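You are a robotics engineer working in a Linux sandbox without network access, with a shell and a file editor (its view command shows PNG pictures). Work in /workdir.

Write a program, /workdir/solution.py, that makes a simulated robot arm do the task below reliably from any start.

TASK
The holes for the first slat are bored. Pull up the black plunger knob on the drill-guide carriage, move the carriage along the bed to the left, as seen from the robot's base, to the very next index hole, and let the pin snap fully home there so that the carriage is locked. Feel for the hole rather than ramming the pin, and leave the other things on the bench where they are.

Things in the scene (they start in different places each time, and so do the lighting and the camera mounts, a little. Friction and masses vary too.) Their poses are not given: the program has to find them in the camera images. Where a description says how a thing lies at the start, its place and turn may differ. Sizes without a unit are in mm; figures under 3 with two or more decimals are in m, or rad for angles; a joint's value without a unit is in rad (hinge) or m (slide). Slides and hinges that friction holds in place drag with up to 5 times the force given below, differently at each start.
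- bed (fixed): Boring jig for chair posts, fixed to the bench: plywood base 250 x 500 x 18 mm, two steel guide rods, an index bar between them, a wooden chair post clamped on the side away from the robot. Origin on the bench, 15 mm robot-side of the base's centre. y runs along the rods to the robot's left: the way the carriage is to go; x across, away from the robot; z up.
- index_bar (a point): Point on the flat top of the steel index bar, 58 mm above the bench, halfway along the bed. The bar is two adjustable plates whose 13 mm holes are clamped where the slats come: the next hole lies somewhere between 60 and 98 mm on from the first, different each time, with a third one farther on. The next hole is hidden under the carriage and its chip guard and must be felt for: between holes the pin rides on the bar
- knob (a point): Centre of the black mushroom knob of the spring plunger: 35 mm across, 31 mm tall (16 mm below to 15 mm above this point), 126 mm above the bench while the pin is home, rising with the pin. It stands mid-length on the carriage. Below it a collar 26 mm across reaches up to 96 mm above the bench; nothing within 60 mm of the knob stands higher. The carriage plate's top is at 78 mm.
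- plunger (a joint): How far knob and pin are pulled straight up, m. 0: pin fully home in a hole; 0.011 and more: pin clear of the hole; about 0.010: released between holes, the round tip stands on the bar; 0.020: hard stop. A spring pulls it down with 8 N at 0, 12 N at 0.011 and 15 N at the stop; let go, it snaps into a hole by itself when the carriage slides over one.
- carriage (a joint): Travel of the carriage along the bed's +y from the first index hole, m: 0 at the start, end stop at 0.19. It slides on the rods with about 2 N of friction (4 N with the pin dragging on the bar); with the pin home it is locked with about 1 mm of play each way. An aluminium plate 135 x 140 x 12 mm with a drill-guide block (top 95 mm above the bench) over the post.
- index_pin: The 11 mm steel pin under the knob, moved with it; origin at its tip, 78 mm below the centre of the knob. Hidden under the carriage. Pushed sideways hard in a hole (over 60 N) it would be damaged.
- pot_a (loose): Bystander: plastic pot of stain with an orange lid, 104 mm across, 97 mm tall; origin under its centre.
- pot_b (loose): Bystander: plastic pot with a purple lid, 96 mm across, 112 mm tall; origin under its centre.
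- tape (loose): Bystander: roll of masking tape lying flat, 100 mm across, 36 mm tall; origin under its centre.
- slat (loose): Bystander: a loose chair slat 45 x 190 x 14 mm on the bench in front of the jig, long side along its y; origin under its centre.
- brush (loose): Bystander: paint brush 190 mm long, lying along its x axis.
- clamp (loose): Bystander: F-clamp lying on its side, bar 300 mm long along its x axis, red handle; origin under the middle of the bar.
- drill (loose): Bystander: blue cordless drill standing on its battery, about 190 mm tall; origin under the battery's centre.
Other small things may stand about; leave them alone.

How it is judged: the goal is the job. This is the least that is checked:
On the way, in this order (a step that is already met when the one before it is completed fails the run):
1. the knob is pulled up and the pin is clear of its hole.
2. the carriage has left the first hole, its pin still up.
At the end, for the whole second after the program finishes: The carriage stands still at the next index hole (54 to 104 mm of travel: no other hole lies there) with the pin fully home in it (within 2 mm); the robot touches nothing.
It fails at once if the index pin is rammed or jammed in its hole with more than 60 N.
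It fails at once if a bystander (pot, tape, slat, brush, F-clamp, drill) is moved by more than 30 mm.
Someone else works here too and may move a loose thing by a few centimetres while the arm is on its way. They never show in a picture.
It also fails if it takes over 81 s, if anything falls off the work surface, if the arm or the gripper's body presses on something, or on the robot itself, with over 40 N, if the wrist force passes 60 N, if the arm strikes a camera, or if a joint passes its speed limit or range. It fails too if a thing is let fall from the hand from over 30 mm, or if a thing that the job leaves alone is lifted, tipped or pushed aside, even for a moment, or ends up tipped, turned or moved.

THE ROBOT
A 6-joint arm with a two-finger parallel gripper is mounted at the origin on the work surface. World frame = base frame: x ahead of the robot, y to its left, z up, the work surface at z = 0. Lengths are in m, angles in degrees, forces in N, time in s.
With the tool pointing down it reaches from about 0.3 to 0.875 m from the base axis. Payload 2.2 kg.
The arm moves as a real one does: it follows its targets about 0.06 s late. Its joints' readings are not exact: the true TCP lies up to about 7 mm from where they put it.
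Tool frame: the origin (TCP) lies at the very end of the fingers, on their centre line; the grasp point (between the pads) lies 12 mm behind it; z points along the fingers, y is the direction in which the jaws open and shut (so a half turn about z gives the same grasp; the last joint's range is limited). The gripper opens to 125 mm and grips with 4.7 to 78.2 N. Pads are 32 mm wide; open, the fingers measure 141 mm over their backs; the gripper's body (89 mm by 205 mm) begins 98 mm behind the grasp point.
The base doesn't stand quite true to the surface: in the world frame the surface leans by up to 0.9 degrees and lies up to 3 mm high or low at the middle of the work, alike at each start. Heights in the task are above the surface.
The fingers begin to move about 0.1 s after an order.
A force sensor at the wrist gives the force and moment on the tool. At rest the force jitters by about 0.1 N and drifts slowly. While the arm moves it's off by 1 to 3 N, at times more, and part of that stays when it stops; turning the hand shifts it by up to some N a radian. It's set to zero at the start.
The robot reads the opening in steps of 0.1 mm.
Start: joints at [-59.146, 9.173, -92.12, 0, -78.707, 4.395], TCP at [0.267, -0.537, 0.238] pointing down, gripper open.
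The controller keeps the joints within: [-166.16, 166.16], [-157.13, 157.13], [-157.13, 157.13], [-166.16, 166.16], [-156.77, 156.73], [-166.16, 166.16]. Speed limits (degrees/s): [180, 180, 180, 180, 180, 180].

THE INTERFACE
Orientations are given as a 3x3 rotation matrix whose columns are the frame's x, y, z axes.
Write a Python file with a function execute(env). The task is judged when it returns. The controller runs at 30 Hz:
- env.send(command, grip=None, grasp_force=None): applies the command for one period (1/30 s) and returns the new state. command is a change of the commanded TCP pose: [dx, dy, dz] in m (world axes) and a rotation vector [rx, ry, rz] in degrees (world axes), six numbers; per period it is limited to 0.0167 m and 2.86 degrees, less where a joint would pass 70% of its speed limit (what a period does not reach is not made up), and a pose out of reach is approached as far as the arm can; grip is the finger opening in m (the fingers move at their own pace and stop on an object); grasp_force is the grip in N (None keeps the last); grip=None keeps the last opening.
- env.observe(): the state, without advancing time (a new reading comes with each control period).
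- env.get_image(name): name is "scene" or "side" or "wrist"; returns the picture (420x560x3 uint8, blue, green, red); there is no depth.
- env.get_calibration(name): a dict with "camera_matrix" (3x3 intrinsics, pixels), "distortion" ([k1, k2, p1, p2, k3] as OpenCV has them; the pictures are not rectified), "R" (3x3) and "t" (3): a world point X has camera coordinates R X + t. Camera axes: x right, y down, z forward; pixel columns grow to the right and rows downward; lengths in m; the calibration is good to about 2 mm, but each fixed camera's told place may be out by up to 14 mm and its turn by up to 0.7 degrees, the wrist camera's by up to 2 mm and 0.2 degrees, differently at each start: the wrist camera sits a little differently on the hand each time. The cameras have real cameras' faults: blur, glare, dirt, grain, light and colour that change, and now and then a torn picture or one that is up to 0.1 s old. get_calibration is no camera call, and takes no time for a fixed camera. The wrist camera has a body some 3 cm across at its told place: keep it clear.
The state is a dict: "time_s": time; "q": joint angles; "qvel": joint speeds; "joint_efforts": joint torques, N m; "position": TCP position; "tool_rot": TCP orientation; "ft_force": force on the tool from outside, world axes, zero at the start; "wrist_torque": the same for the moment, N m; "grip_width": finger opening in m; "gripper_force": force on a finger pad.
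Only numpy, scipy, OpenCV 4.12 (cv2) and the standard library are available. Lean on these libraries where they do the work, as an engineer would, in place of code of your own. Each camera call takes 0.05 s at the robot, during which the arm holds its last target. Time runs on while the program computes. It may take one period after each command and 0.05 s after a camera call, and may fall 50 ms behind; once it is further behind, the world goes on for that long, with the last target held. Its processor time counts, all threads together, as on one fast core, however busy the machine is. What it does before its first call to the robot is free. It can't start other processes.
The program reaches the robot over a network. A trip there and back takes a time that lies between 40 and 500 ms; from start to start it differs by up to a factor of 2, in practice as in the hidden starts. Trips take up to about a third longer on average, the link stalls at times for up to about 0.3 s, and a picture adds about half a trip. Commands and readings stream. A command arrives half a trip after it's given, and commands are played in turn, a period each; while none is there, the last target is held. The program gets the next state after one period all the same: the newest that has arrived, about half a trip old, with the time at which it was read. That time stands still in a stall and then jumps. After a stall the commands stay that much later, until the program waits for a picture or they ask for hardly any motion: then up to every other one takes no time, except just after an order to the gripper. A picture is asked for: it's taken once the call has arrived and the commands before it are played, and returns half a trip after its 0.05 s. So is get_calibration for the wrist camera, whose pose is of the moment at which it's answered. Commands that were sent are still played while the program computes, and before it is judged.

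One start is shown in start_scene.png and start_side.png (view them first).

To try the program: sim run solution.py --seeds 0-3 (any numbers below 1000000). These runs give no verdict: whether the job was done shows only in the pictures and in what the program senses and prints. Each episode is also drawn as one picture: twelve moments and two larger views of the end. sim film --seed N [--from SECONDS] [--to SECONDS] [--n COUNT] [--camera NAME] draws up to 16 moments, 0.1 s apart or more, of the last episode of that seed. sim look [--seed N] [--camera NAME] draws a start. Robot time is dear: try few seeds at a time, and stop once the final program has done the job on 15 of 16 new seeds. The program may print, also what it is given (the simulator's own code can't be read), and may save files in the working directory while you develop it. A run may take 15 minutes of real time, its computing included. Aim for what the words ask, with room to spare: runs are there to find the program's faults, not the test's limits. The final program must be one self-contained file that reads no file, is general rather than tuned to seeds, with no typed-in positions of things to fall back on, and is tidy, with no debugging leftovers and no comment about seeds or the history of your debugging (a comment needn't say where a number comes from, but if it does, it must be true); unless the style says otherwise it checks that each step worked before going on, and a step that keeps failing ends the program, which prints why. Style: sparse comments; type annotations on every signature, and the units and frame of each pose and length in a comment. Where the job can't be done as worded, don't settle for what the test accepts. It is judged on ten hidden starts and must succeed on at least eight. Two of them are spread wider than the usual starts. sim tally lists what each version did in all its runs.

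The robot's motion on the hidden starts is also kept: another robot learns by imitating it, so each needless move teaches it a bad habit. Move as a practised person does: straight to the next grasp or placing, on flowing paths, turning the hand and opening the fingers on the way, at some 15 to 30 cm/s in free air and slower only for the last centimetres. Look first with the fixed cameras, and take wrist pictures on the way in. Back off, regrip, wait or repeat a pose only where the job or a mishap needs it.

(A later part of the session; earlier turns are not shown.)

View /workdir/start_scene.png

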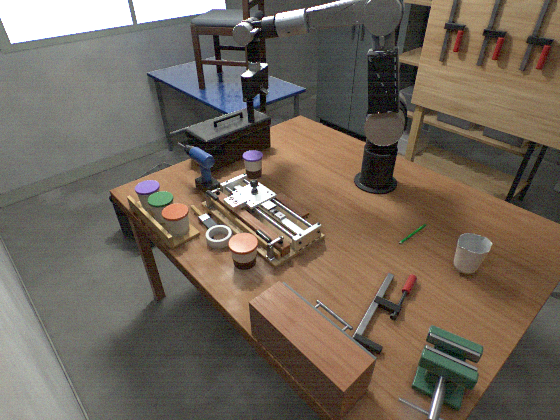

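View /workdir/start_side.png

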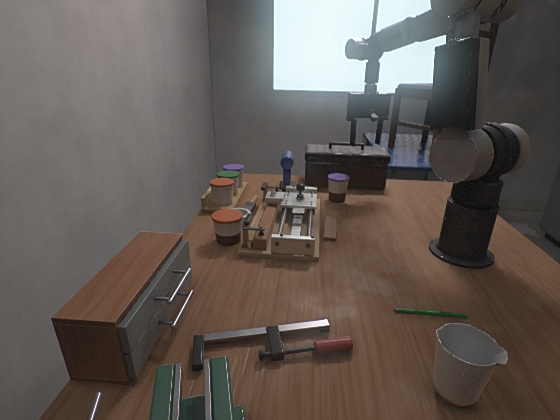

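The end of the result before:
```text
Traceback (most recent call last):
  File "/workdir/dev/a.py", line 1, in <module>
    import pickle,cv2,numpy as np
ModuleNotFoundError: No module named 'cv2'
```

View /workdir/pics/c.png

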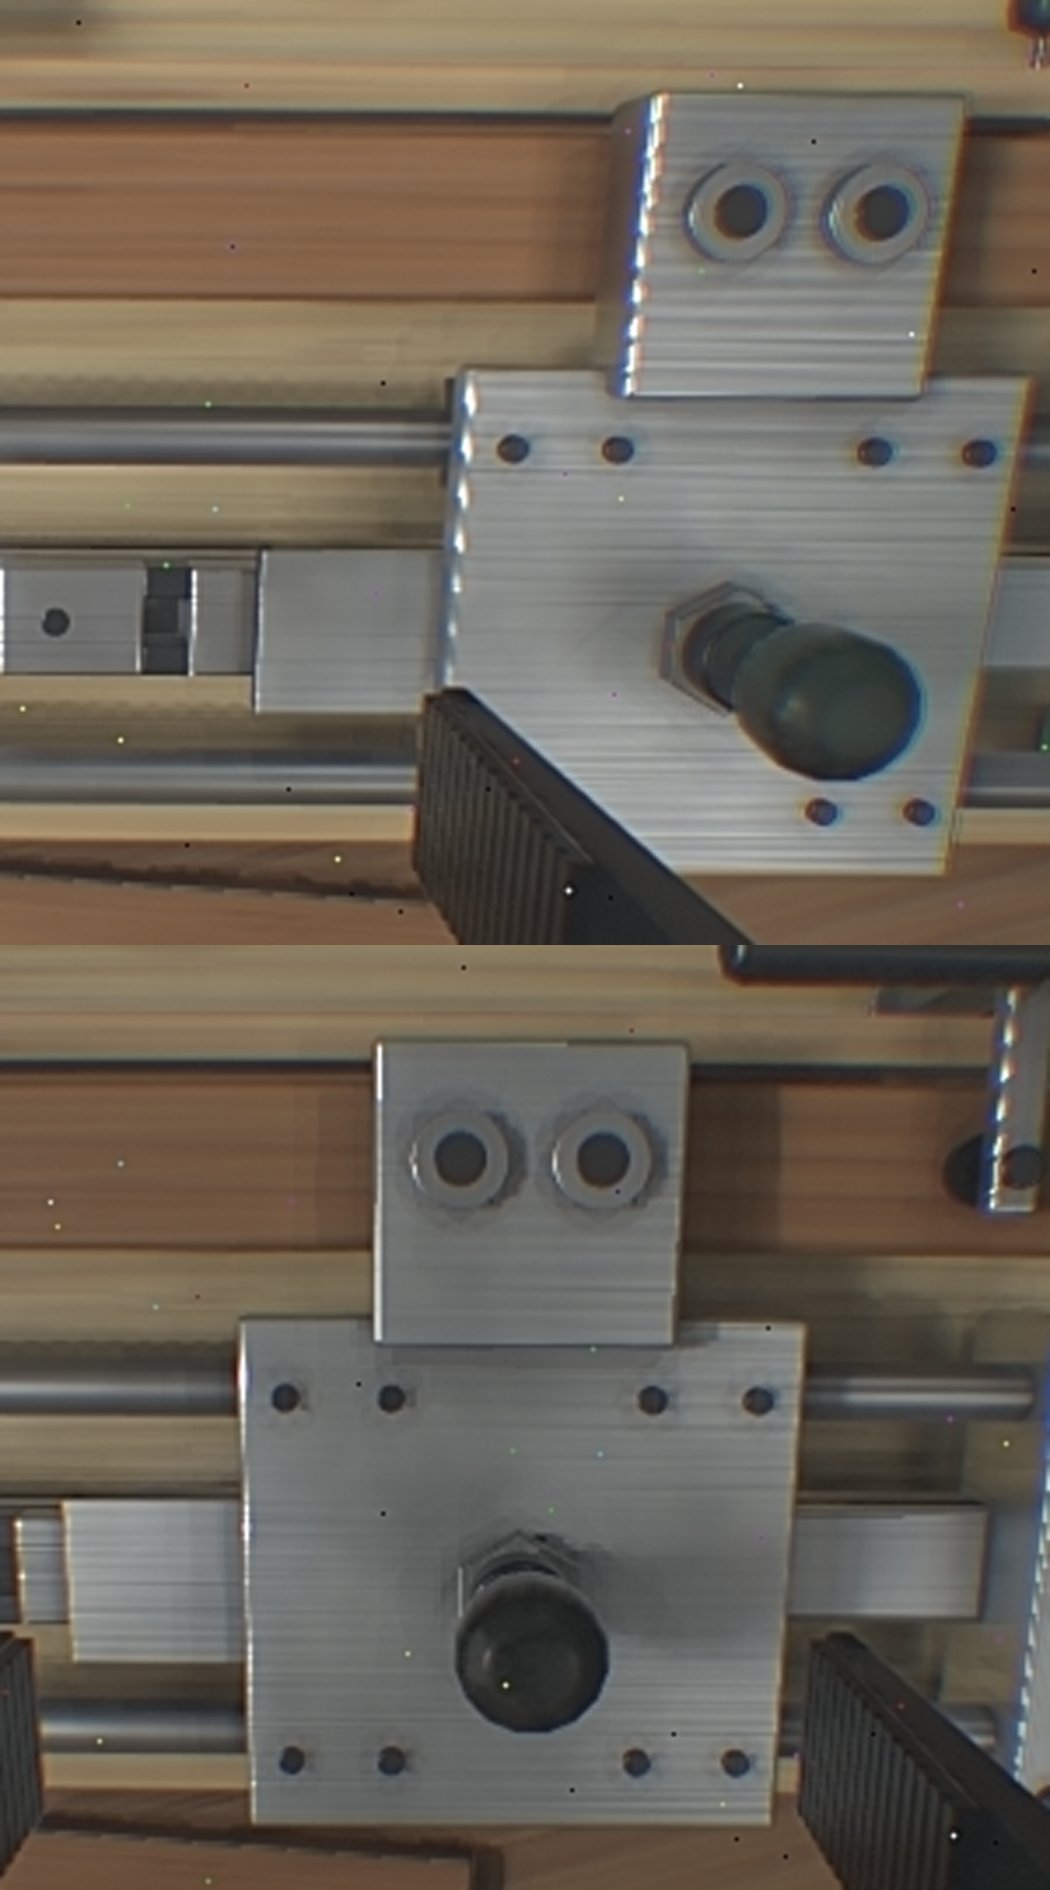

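```bash
cd /workdir; python3 dev/a.py
```

View /workdir/pics/c.png

```text
[547.78 -18.83  77.38] [0, 1, 2, 3, 4, 5] [ 0.59 -0.31 -0.16  1.6  -0.05  1.61  0.23 -1.74 -0.38  0.01 -0.1  -0.39]
[541.1  -43.72  78.02] [0, 1, 2, 3, 4, 5] [ 0.38 -0.28 -0.17  1.57  0.06  1.61  0.57 -1.73 -0.52 -0.01 -0.25 -0.38]
[ 524.43 -105.16   78.13] [0, 1, 2, 3, 4, 5] [ 0.38 -0.29 -0.08  1.49  0.08  1.62  0.83 -1.65 -0.72 -0.05 -0.37 -0.33]
[ 517.92 -129.91   78.87] [0, 1, 2, 3, 4, 5] [ 0.29 -0.27 -0.25  1.43  0.12  1.35  0.64 -1.84 -0.82 -0.01 -0.07 -0.3 ]
[456.57   6.04  79.07] [0, 1, 3, 4, 5] [ 0.44 -0.2   0.    1.42  0.36 -1.06 -0.4   0.26 -0.28 -0.  ]
[446.88 -17.36  70.79] [0, 1, 3, 4, 5] [ 0.08  0.3   0.99  3.96  1.4  -0.31 -1.08  0.01 -0.88 -0.86]
[433.65 -80.24  79.65] [0, 1, 2, 3, 4] [ 0.17 -0.45 -0.27  1.04  0.13  1.04  0.46 -1.52 -0.55 -0.1 ]
[ 427.01 -105.06   79.91] [0, 1, 2, 3, 4] [ 0.13 -0.43 -0.26  1.02  0.14  1.09  0.54 -1.49 -0.62 -0.12]
[591.02 -72.94  94.37] [0, 1, 2, 3, 4, 5] [ 0.58 -0.32 -0.19  1.62  0.02  1.42  0.66 -2.27 -0.73  0.02 -0.23 -0.3 ]
[ 582.62 -103.67   94.48] [0, 1, 2, 3, 4, 5] [ 0.54 -0.22 -0.33  1.63  0.11  1.44  0.72 -2.1  -0.72  0.01 -0.24 -0.37]
[485.35 -62.9  120.95] [0, 1, 2, 3, 4, 5] [-0.7   0.25 -1.68  0.02  0.37 -0.91  0.19 -0.63 -0.51  0.15  2.27  1.23]
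[ 0.49 -0.06  0.  ] -14.455277904091302
[[ 48.21  56.78  77.38]
 [ 47.96  31.02  78.02]
 [ 47.16 -32.65  78.13]
 [ 47.03 -58.24  78.87]
 [-46.31  58.09  79.07]
 [-49.86  33.02  70.79]
 [-46.97 -31.17  79.65]
 [-47.21 -56.86  79.91]
 [103.59  15.18  94.37]
 [103.13 -16.68  94.48]
 [ -1.24  -1.48 120.95]]
```

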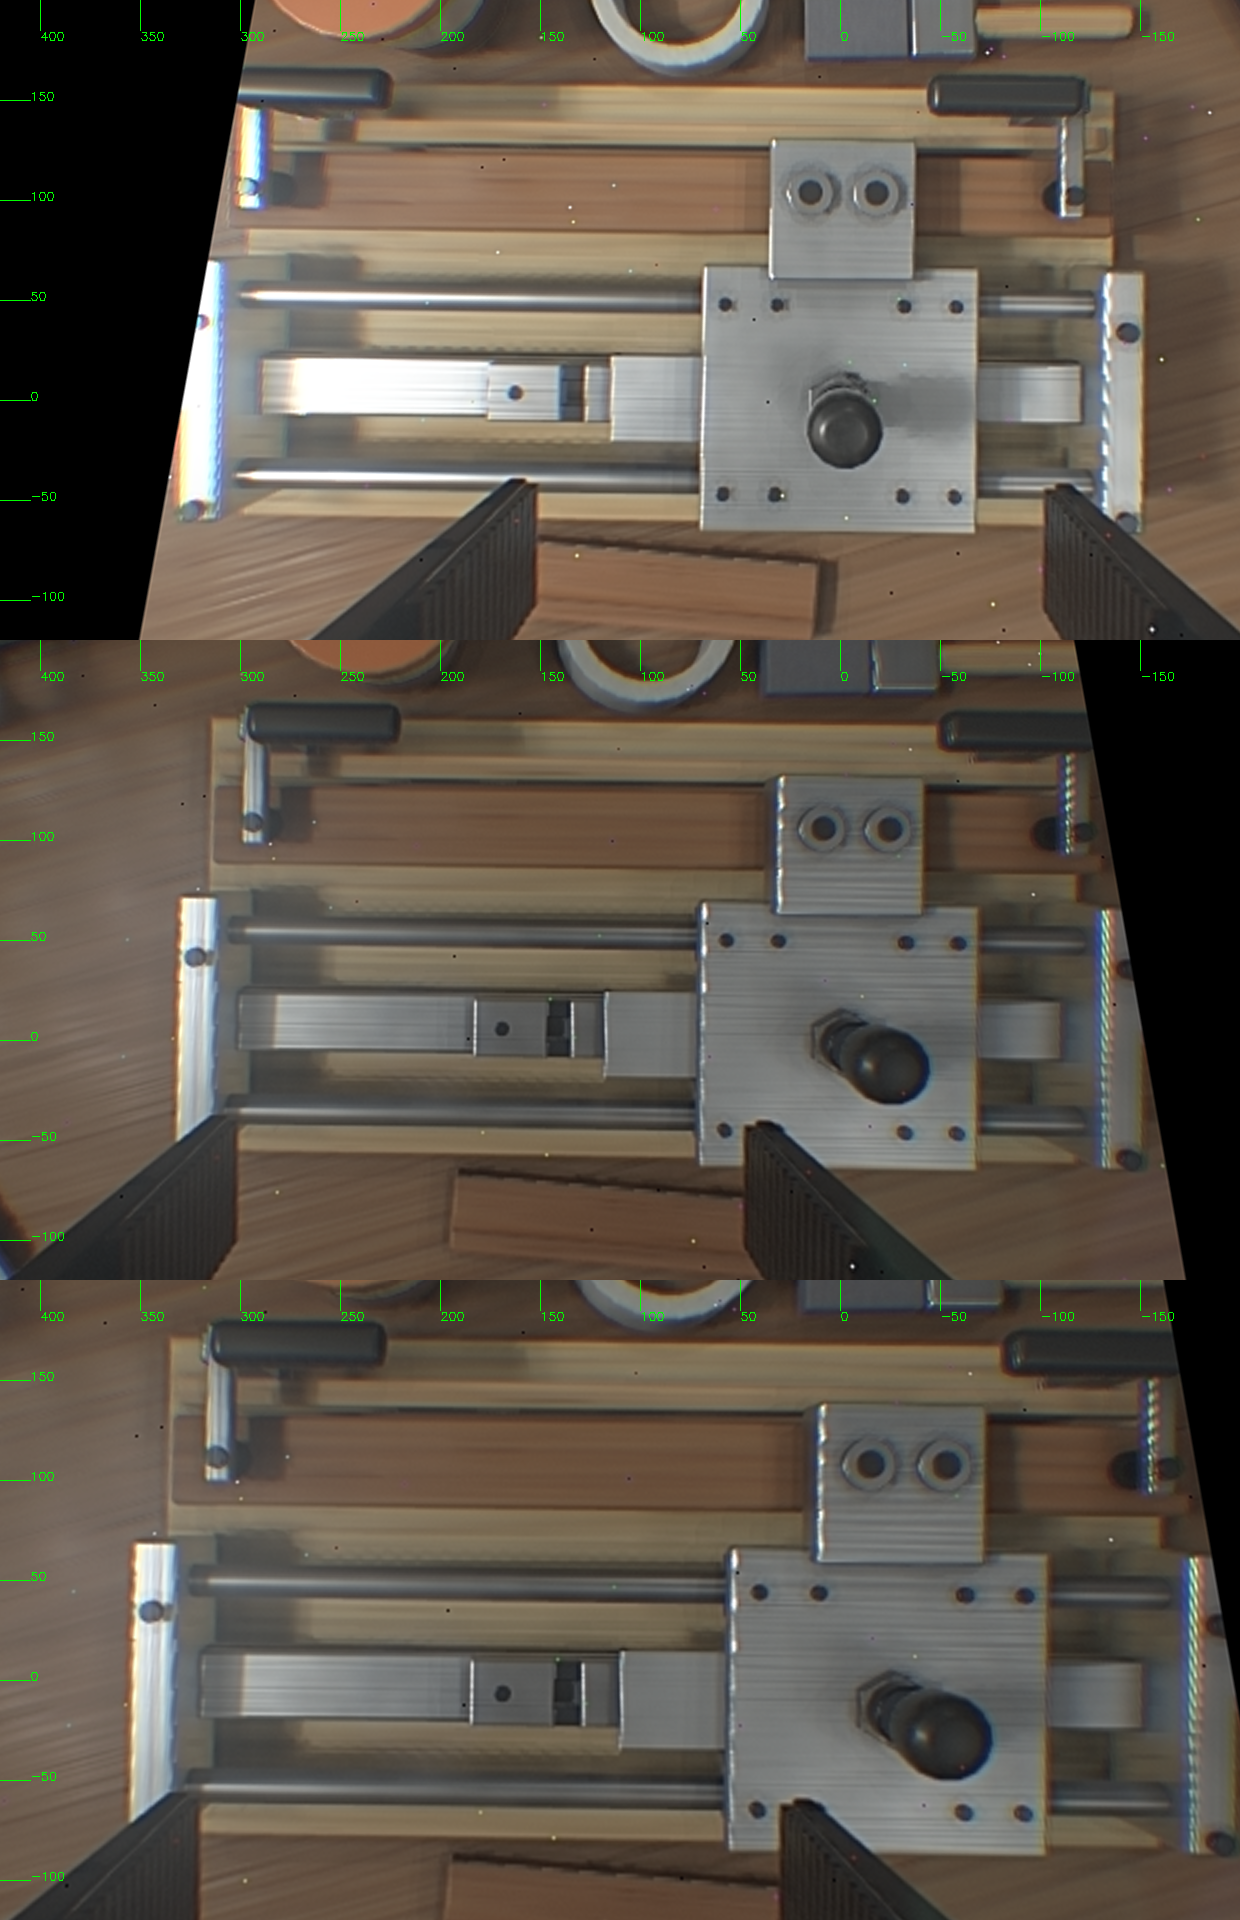

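```bash
cd /workdir; mkdir -p data/look; time (for s in $(seq 10 39); do for c in scene side; do f=$(sim look --seed $s --camera $c | awk '{print $2}'); cp $f data/look/${c}_$s.png; done; done); python3 -c "
import cv2,numpy as np
I=[cv2.imread(f'data/look/scene_{s}.png')[130:330,150:450] for s in range(10,40)]
cv2.imwrite('pics/c.png',np.vstack([np.hstack(I[i:i+5]) for i in range(0,30,5)]))"
cat > dev/ba.py <<'E'
import pickle,cv2,numpy as np
from scipy.optimize import least_squares
from scipy.spatial.transform import Rotation as Ro
np.set_printoptions(precision=2,suppress=True,linewidth=160)
s,l=pickle.load(open('data/survey2.pkl','rb')); c0,B,OBS,X0=pickle.load(open('data/frame.pkl','rb'))
def model(m):
    a,b,c,d,e,f,g,h=m
    return np.array([(sx*a,y,.081) for sx in (1,-1) for y in (b,c,-c,-b)]+[(d,e,f),(d,-e,f),(g,0,h)])
C0=np.array([B@(-c['R'].T@c['t']-c0) for _,c,_ in s]); R0=[c['R']@B.T for _,c,_ in s]
def res(p):
    X=model(p[:8]); Q=p[8:44].reshape(6,6); r=[]
    for i,obs in enumerate(OBS):
        for k,uv in obs:
            if (i,k)==(5,1): continue
            R=R0[k]@Ro.from_rotvec(Q[k,3:]).as_matrix()
            r.append((cv2.projectPoints((R@(X[i]-C0[k]-Q[k,:3]))[None],np.zeros(3),np.zeros(3),s[k][1]['camera_matrix'],s[k][1]['distortion'])[0].ravel()-uv)*(.1 if i==10 else 1))
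    r.append(((C0+Q[:,:3])-Ro.from_rotvec(p[47:]).apply(C0)-p[44:47]).ravel()*500)
    r.append((Q[:,3:]-Q[:,3:].mean(0)).ravel()*100)
    return np.concatenate(r)
r=least_squares(res,np.r_[.047,.058,.032,.104,.016,.097,0,.126,np.zeros(42)],x_scale=.001)
print(r.x[:8]*1e3,np.sqrt(np.mean(r.fun**2)),r.x[44:47]*1e3,np.degrees(r.x[47:]));Q=r.x[8:44].reshape(6,6);print(Q[:,:3]*1e3,np.degrees(Q[:,3:]))
E
python3 dev/ba.py
```

View /workdir/pics/c.png

```text
[ 47.19  57.49  31.75 102.74  15.92  97.02  -1.01 126.81] 0.14166591302307194 [-0.35  0.56  2.11] [ 0.86 -0.37  1.46]
[[-4.1  -4.75  2.66]
 [-7.88 -4.6   5.02]
 [-7.06 -3.04  5.49]
 [-1.96 -4.42  2.37]
 [-3.47 -3.1   2.85]
 [-3.31 -2.86  2.89]] [[-0.73  0.52 -0.58]
 [-0.78  0.53 -0.67]
 [-0.72  0.57 -0.73]
 [-0.79  0.57 -0.6 ]
 [-0.81  0.49 -0.64]
 [-0.78  0.56 -0.58]]

real	1m26.005s
user	0m1.916s
sys	0m0.663s
```

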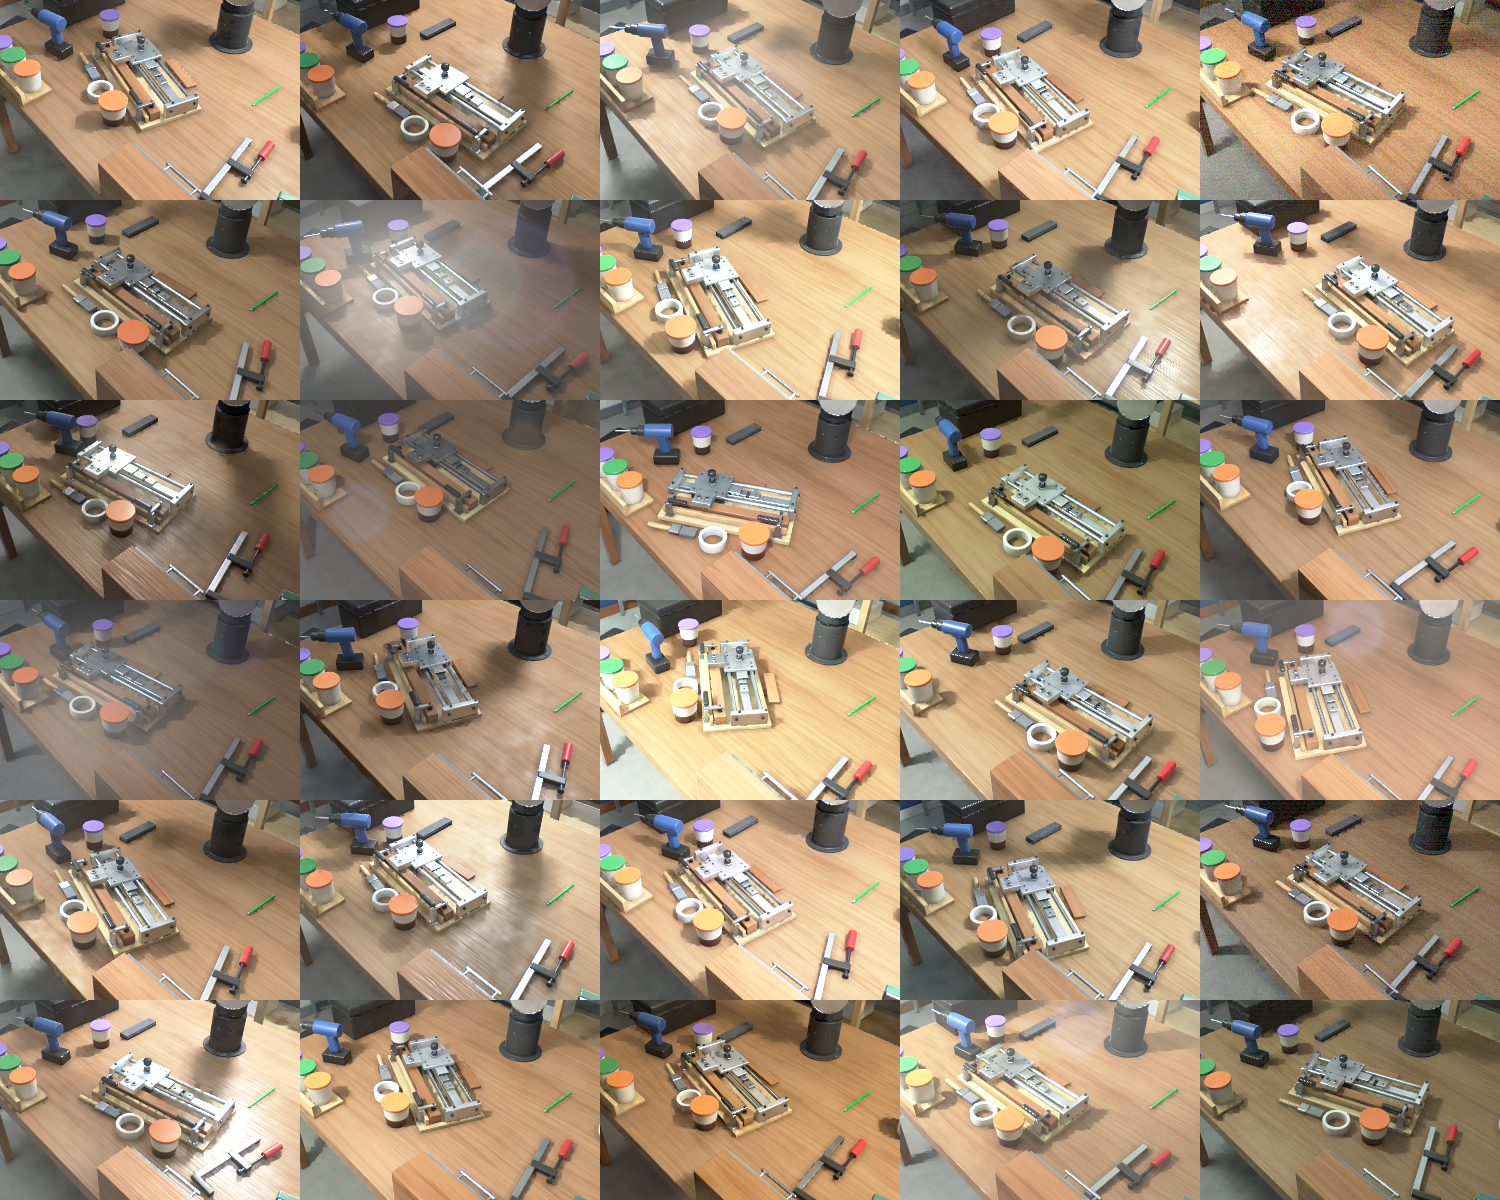

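```bash
cd /workdir; cat > dev/vision.py <<'E'
"""Index the drill-guide carriage: pull the plunger, slide to the next hole, let the pin go home.

Lengths are in m, forces in N, times in s and angles in rad unless noted.
World frame: the robot's base. Jig frame: origin on the bench under the knob at the start,
y along the rods the way the carriage goes, x away from the robot, z up.
"""
from dataclasses import dataclass
from typing import Any, Callable, Optional

import cv2
import numpy as np
from scipy import ndimage, optimize, spatial
from scipy.spatial.transform import Rotation

Array = np.ndarray

# Jig geometry: m, jig frame.
KNOB = np.array([0.0, 0.0, 0.126])
KNOB_WIDTH = 0.035
BOLTS = np.array([(x, y, 0.081) for x in (-0.0475, 0.0475) for y in (-0.058, -0.032, 0.032, 0.058)])
BORES = np.array([(0.1035, y, 0.097) for y in (-0.016, 0.016)])
BOLT_RADIUS, BORE_RADIUS = 0.0035, 0.006
# Visible faces as (x from, x to, y from, y to, z).
METAL_FACES = [(-0.055, 0.055, -0.06, 0.06, 0.078), (0.075, 0.12, -0.025, 0.025, 0.095),
               (0.0, 0.0, 0.08, 0.27, 0.052), (-0.05, 0.05, 0.325, 0.325, 0.075),
               (-0.05, 0.05, -0.14, -0.14, 0.075), (0.0475, 0.0475, 0.09, 0.29, 0.055),
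               (-0.0475, -0.0475, 0.09, 0.29, 0.055)]
WOOD_FACES = [(0.095, 0.11, 0.08, 0.22, 0.058), (0.145, 0.145, -0.03, 0.19, 0.03),
              (-0.125, -0.105, -0.06, 0.32, 0.06), (-0.06, 0.08, 0.375, 0.375, 0.0)]


class StepFailed(Exception):
    pass


@dataclass
class Pose:
    position: Array  # m, parent frame (the world unless noted)
    rotation: Rotation

    def apply(self, points: Array) -> Array:
        """Points in m, from this frame to its parent."""
        return self.position + points @ self.rotation.as_matrix().T

    def __mul__(self, other: "Pose") -> "Pose":
        return Pose(self.apply(other.position), self.rotation * other.rotation)

    def inverse(self) -> "Pose":
        return Pose(-self.rotation.inv().apply(self.position), self.rotation.inv())


@dataclass
class Camera:
    matrix: Array
    distortion: Array
    pose: Pose  # m, world frame

    @staticmethod
    def read(env: Any, name: str) -> "Camera":
        told = env.get_calibration(name)
        pose = Pose(np.array(told["t"]), Rotation.from_matrix(told["R"])).inverse()
        return Camera(np.array(told["camera_matrix"]), np.array(told["distortion"]), pose)

    def undistort(self, image: Array) -> Array:
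        return cv2.undistort(image, self.matrix, self.distortion).astype(np.float32)

    def project(self, points: Array) -> Array:
        """World points in m to pixels of the undistorted picture."""
        rays = self.pose.inverse().apply(points) @ self.matrix.T
        return rays[..., :2] / rays[..., 2:]

    def lift(self, pixels: Array, height: float) -> Array:
        """Undistorted pixels to world points in m at the given world height."""
        rays = self.pose.rotation.apply(np.c_[pixels, np.ones(len(pixels))] @ np.linalg.inv(self.matrix).T)
        return self.pose.position + rays * (height - self.pose.position[2]) / rays[:, 2:]


def yaw_rotation(yaw: float) -> Rotation:
    return Rotation.from_rotvec([0.0, 0.0, yaw])


def yaw_of(rotation: Rotation) -> float:
    return float(rotation.as_euler("ZYX")[0])


def sample(image: Array, pixels: Array) -> Array:
    return cv2.remap(image, pixels.astype(np.float32), None, cv2.INTER_LINEAR, borderMode=cv2.BORDER_REPLICATE)


def blur(image: Array, sigma: float) -> Array:
    return cv2.GaussianBlur(image, (0, 0), sigma)


def face_points(faces: list[tuple[float, ...]], pitch: float = 0.025) -> Array:
    """Points spread over the faces, about pitch apart: m, jig frame."""
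    return np.array([(x, y, z) for x0, x1, y0, y1, z in faces
                     for x in np.linspace(x0, x1, 1 + round((x1 - x0) / pitch))
                     for y in np.linspace(y0, y1, 1 + round((y1 - y0) / pitch))])


def flat_grid(centre: Array, reach_x: float, reach_y: float, pitch: float) -> Array:
    """A level grid of points round the centre, indexed by x and y: m, in the centre's frame."""
    x, y = np.mgrid[-reach_x:reach_x + pitch / 2:pitch, -reach_y:reach_y + pitch / 2:pitch]
    return centre + np.dstack([x, y, np.zeros_like(x)])


def find_jig(image: Array, camera: Camera) -> tuple[float, Pose]:
    """Match the jig's pattern of grey metal, wood and black knob; returns score and pose (m, world)."""
    colour = np.log(blur(camera.undistort(image), 1.2) + 10)
    greyness = colour[..., 0] - colour[..., 2]
    greyness -= cv2.blur(greyness, (61, 61))
    darkness = blur(colour[..., 1], 6) - blur(colour[..., 1], 2.5)
    darkness /= np.sqrt(cv2.blur(darkness ** 2, (61, 61))) + 0.01
    metal, wood = face_points(METAL_FACES), face_points(WOOD_FACES)
    points = np.vstack([metal, wood, KNOB])
    pattern = np.r_[np.ones(len(metal)), np.zeros(len(wood))]
    pattern = (pattern - pattern.mean()) / pattern.std() / len(pattern)

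    def best_match(places: Array, yaws: Array) -> tuple[float, Pose]:
        places = places.reshape(-1, 3)
        matches = []
        for turn in map(yaw_rotation, yaws):
            pixels = camera.project(places[:, None] + turn.apply(points))
            grey = sample(greyness, pixels[:, :-1])
            knob = np.clip(sample(darkness, pixels[:, -1:])[:, 0], -2, 2)
            scores = grey @ pattern / (grey.std(axis=1) + 0.01) + 0.05 * knob
            matches.append((float(scores.max()), Pose(places[scores.argmax()], turn)))
        return max(matches, key=lambda match: match[0])

    reachable = flat_grid(np.array([0.575, 0.0, 0.0]), 0.3, 0.44, 0.02)  # m, world frame
    _, rough = best_match(reachable, np.radians(np.arange(-72, 73, 8)))
    return best_match(flat_grid(rough.position, 0.032, 0.032, 0.004),
                      yaw_of(rough.rotation) + np.radians(np.arange(-9, 10, 1.5)))


def dark_spots(grey: Array, camera: Camera, guess: Pose, height: float, radius: float) -> Array:
    """Undistorted pixels of the clearest dark discs of this radius (m) and height (m, jig frame)."""
    pitch = radius / 4  # m per cell of the view from above
    plane = guess.apply(flat_grid(np.array([0.03, 0.0, height]), 0.16, 0.15, pitch))
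    smooth = blur(sample(grey, camera.project(plane)), 1.5)
    ring = cv2.circle(np.zeros((15, 15), np.uint8), (7, 7), 7, 1)
    contrast = np.log(cv2.erode(smooth, ring) + 5) - np.log(smooth + 5)
    response = cv2.Laplacian(blur(smooth, 2.4), cv2.CV_32F)
    peaks = (response == ndimage.maximum_filter(response, 7)) & (contrast > 0.03)
    cells = np.argwhere(peaks)[np.argsort(-contrast[peaks])[:30]]
    centres = cells.astype(float)
    for axis in (0, 1):
        slope = np.gradient(response, axis=axis)
        bend = ndimage.correlate1d(response, [1, -2, 1], axis=axis)
        centres[:, axis] -= (slope / np.minimum(bend, -1e-6))[tuple(cells.T)]
    return camera.project(plane[0, 0] + centres @ (plane[[1, 0], [0, 1]] - plane[0, 0]))


def find_carriage(image: Array, camera: Camera, guess: Pose) -> Optional[Pose]:
    """Fit the jig's pose (m, world) to the carriage's bolt heads and drill bores in a wrist picture."""
    grey = camera.undistort(cv2.medianBlur(cv2.cvtColor(image, cv2.COLOR_BGR2GRAY), 3))
    bolts = dark_spots(grey, camera, guess, BOLTS[0, 2], BOLT_RADIUS)
    bores = dark_spots(grey, camera, guess, BORES[0, 2], BORE_RADIUS)
    if len(bolts) < 4:
        return None
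    model = np.vstack([BOLTS, BORES])
    pixels = np.vstack([bolts, bores])
    spots = np.vstack([camera.lift(bolts, BOLTS[0, 2]), camera.lift(bores, BORES[0, 2])])  # m, world frame

    # Try each spot as each bolt, at each turn.
    yaws = yaw_of(guess.rotation) + np.radians(np.arange(-24, 25, 2))
    turned = np.array([yaw_rotation(yaw).apply(model) for yaw in yaws])
    origins = spots[:len(bolts)] - turned[:, :len(BOLTS), None]
    gaps, nearest = spatial.KDTree(spots).query(origins[..., None, :] + turned[:, None, None],
                                                distance_upper_bound=0.005)
    cost = (np.minimum(gaps, 0.005) ** 2).sum(axis=-1)
    best = np.unravel_index(cost.argmin(), cost.shape)
    matched = np.flatnonzero(np.isfinite(gaps[best]))

    def pose_of(values: Array) -> Pose:
        return Pose(values[:3], Rotation.from_euler("ZYX", values[3:]))

    def misfit(values: Array) -> Array:
        """Pixel errors, then a weak pull toward a level jig."""
        errors = camera.project(pose_of(values).apply(model[matched])) - pixels[nearest[best][matched]]
        return np.r_[errors.ravel(), 20 * values[4:]]

    while len(matched) >= 6:
        fit = optimize.least_squares(misfit, np.r_[origins[best], yaws[best[0]], 0, 0], method="lm")
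        errors = np.linalg.norm(fit.fun[:-2].reshape(-1, 2), axis=1)
        if errors.max() < 1.0:
            DEBUG.append((len(matched), errors.max()))
            return pose_of(fit.x) if abs(fit.x[2]) < 0.02 else None
        matched = np.delete(matched, errors.argmax())
    return None

DEBUG = []
E
cat > dev/tv.py <<'E'
import pickle,time,sys
from vision import *
cv2.setNumThreads(1)
np.set_printoptions(precision=2,suppress=True,linewidth=160)
class E:
    def __init__(s,c): s.c=c
    def get_calibration(s,n): return s.c
D=[pickle.load(open(f'data/d{i}.pkl','rb')) for i in range(3)]
res={}
for n in ('scene','side'):
    T=[]
    for k,(im,c) in enumerate([(d[n][0],d[n+'_cal']) for d in D]+[(cv2.imread(f'data/look/{n}_{s}.png'),D[1][n+'_cal']) for s in range(10,40)]):
        cam=Camera.read(E(c),n); t=time.process_time(); sc,p=find_jig(im,cam); t=time.process_time()-t
        res.setdefault(k,[]).extend([sc,*p.position[:2]*1e3,np.degrees(yaw_of(p.rotation)),t])
        im=im.copy()
        for P,col in ((face_points(METAL_FACES),(255,0,0)),(face_points(WOOD_FACES),(0,255,0))):
            for u,v in cam.project(p.apply(P)): cv2.circle(im,(round(u),round(v)),0,col,-1)
        u,v=cam.project(p.apply(KNOB)); cv2.circle(im,(round(u),round(v)),6,(0,0,255),1)
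        T.append(im[130:330,150:450])
    T=T[3:];cv2.imwrite(f'pics/{n}.png',np.vstack([np.hstack(T[i:i+5]) for i in range(0,30,5)]))
for k in res: print(k,np.array(res[k]))
s,l=pickle.load(open('data/survey2.pkl','rb'))
for im,c,st in s:
    t=time.process_time();p=find_carriage(im,Camera.read(E(c),''),Pose(np.array([.502,-.036,0]),yaw_rotation(-.2)))
    print(p and (p.apply(KNOB)*1e3,p.rotation.as_euler('ZYX',degrees=True),DEBUG[-1]),time.process_time()-t)
E
OMP_NUM_THREADS=1 python3 dev/tv.py
```

View /workdir/pics/scene.png

View /workdir/pics/side.png

```text
0 [   1.    511.   -160.    -14.5     0.18    0.91  523.   -120.    -16.      0.16]
1 [  1.03 527.    60.    24.     0.17   1.   507.    68.    25.5    0.16]
2 [  1.02 499.   -32.   -16.     0.16   0.95 507.   -24.   -17.5    0.16]
3 [   1.01  423.   -116.    -17.5     0.16    0.9   435.    -76.    -17.5     0.16]
4 [  0.96 531.     4.     4.5    0.16   0.97 523.    -8.     4.5    0.16]
5 [   0.92  487.    -36.     -6.5     0.16    0.97  447.   -120.     -8.      0.16]
6 [  0.98 555.   -68.    -8.     0.16   0.95 515.   -48.   -13.     0.16]
7 [  1.01 551.   -88.    11.5    0.16   0.86 551.   -48.     8.     0.16]
8 [  1.   535.   -56.     1.5    0.16   0.95 511.   -44.     0.     0.16]
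9 [   0.75  511.   -144.     -3.      0.16    0.97  503.   -216.     -6.5     0.16]
10 [   1.    583.    -92.    -17.5     0.16    0.91  543.   -104.    -22.5     0.16]
11 [  0.95 515.    12.     3.     0.15   0.98 487.     4.     0.     0.16]
12 [  0.95 455.    96.    -1.5    0.15   0.84 443.   108.    -6.5    0.15]
13 [   0.92  543.   -152.     12.5     0.15    0.93  551.   -188.      9.5     0.16]
14 [   0.94  415.   -148.      0.      0.15    0.81  415.    -60.     -3.      0.15]
15 [  0.94 643.   -44.    32.     0.15   0.93 623.   -56.    33.5    0.16]
16 [  0.93 579.    44.     6.     0.15   1.   551.   -32.     5.     0.15]
17 [   0.99  435.    -80.    -21.      0.16    0.98  415.   -160.    -19.5     0.16]
18 [   0.79  571.   -164.      9.5     0.16    0.91  523.   -220.      9.5     0.16]
19 [   0.95  471.   -128.    -22.5     0.15    0.91  427.   -136.    -25.5     0.16]
20 [   0.84  475.    -76.    -36.5     0.15    0.87  419.   -136.    -41.5     0.16]
21 [  0.94 495.    76.     5.     0.15   0.93 467.    72.     0.     0.16]
22 [   0.89  587.    -48.    -29.      0.15    0.89  539.   -112.    -32.      0.16]
23 [  0.96 571.   -84.   -17.5    0.15   0.91 519.   -92.   -19.5    0.15]
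24 [   0.9   503.   -160.     -3.5     0.14    0.93  471.   -120.    -11.      0.16]
25 [  0.98 523.   -92.    -8.     0.15   0.95 539.   -60.   -11.5    0.16]
26 [  0.9  571.     4.   -24.     0.15   0.9  563.   -80.   -27.     0.16]
27 [  1.   483.   -48.     4.5    0.15   0.97 503.   -64.     3.     0.15]
28 [  0.91 499.     0.    11.     0.15   0.93 479.    44.     8.     0.16]
29 [   0.95  471.   -104.    -24.      0.15    0.99  427.    -96.    -25.5     0.16]
30 [   0.97  503.   -116.     -9.5     0.14    0.97  475.   -104.    -13.      0.16]
31 [   0.96  563.   -136.      3.      0.14    0.97  551.   -188.      0.      0.16]
32 [  0.98 495.   -36.    22.5    0.16   0.95 455.   -16.    19.     0.15]
(array([487.15, -61.04, 121.86]), array([-15.01,   0.48,  -0.77]), (10, np.float64(0.2826872692206516))) 0.036435038000000475
(array([488.69, -63.05, 121.96]), array([-15.2 ,   0.61,  -0.31]), (9, np.float64(0.16048213056277832))) 0.027168899999999496
(array([488.27, -62.89, 121.99]), array([-15.23,   0.57,  -0.33]), (8, np.float64(0.23286459561566922))) 0.02328813700000154
(array([486.29, -60.14, 121.8 ]), array([-15.07,   0.26,  -1.01]), (10, np.float64(0.43751429780993323))) 0.023836135999999897
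(array([487.11, -62.06, 122.3 ]), array([-15.13,   0.34,  -0.6 ]), (10, np.float64(0.30002486274681395))) 0.02521362899999957
(array([487.25, -61.72, 122.4 ]), array([-15.05,   0.85,  -0.82]), (8, np.float64(0.3436466012233155))) 0.025021389000000838
```

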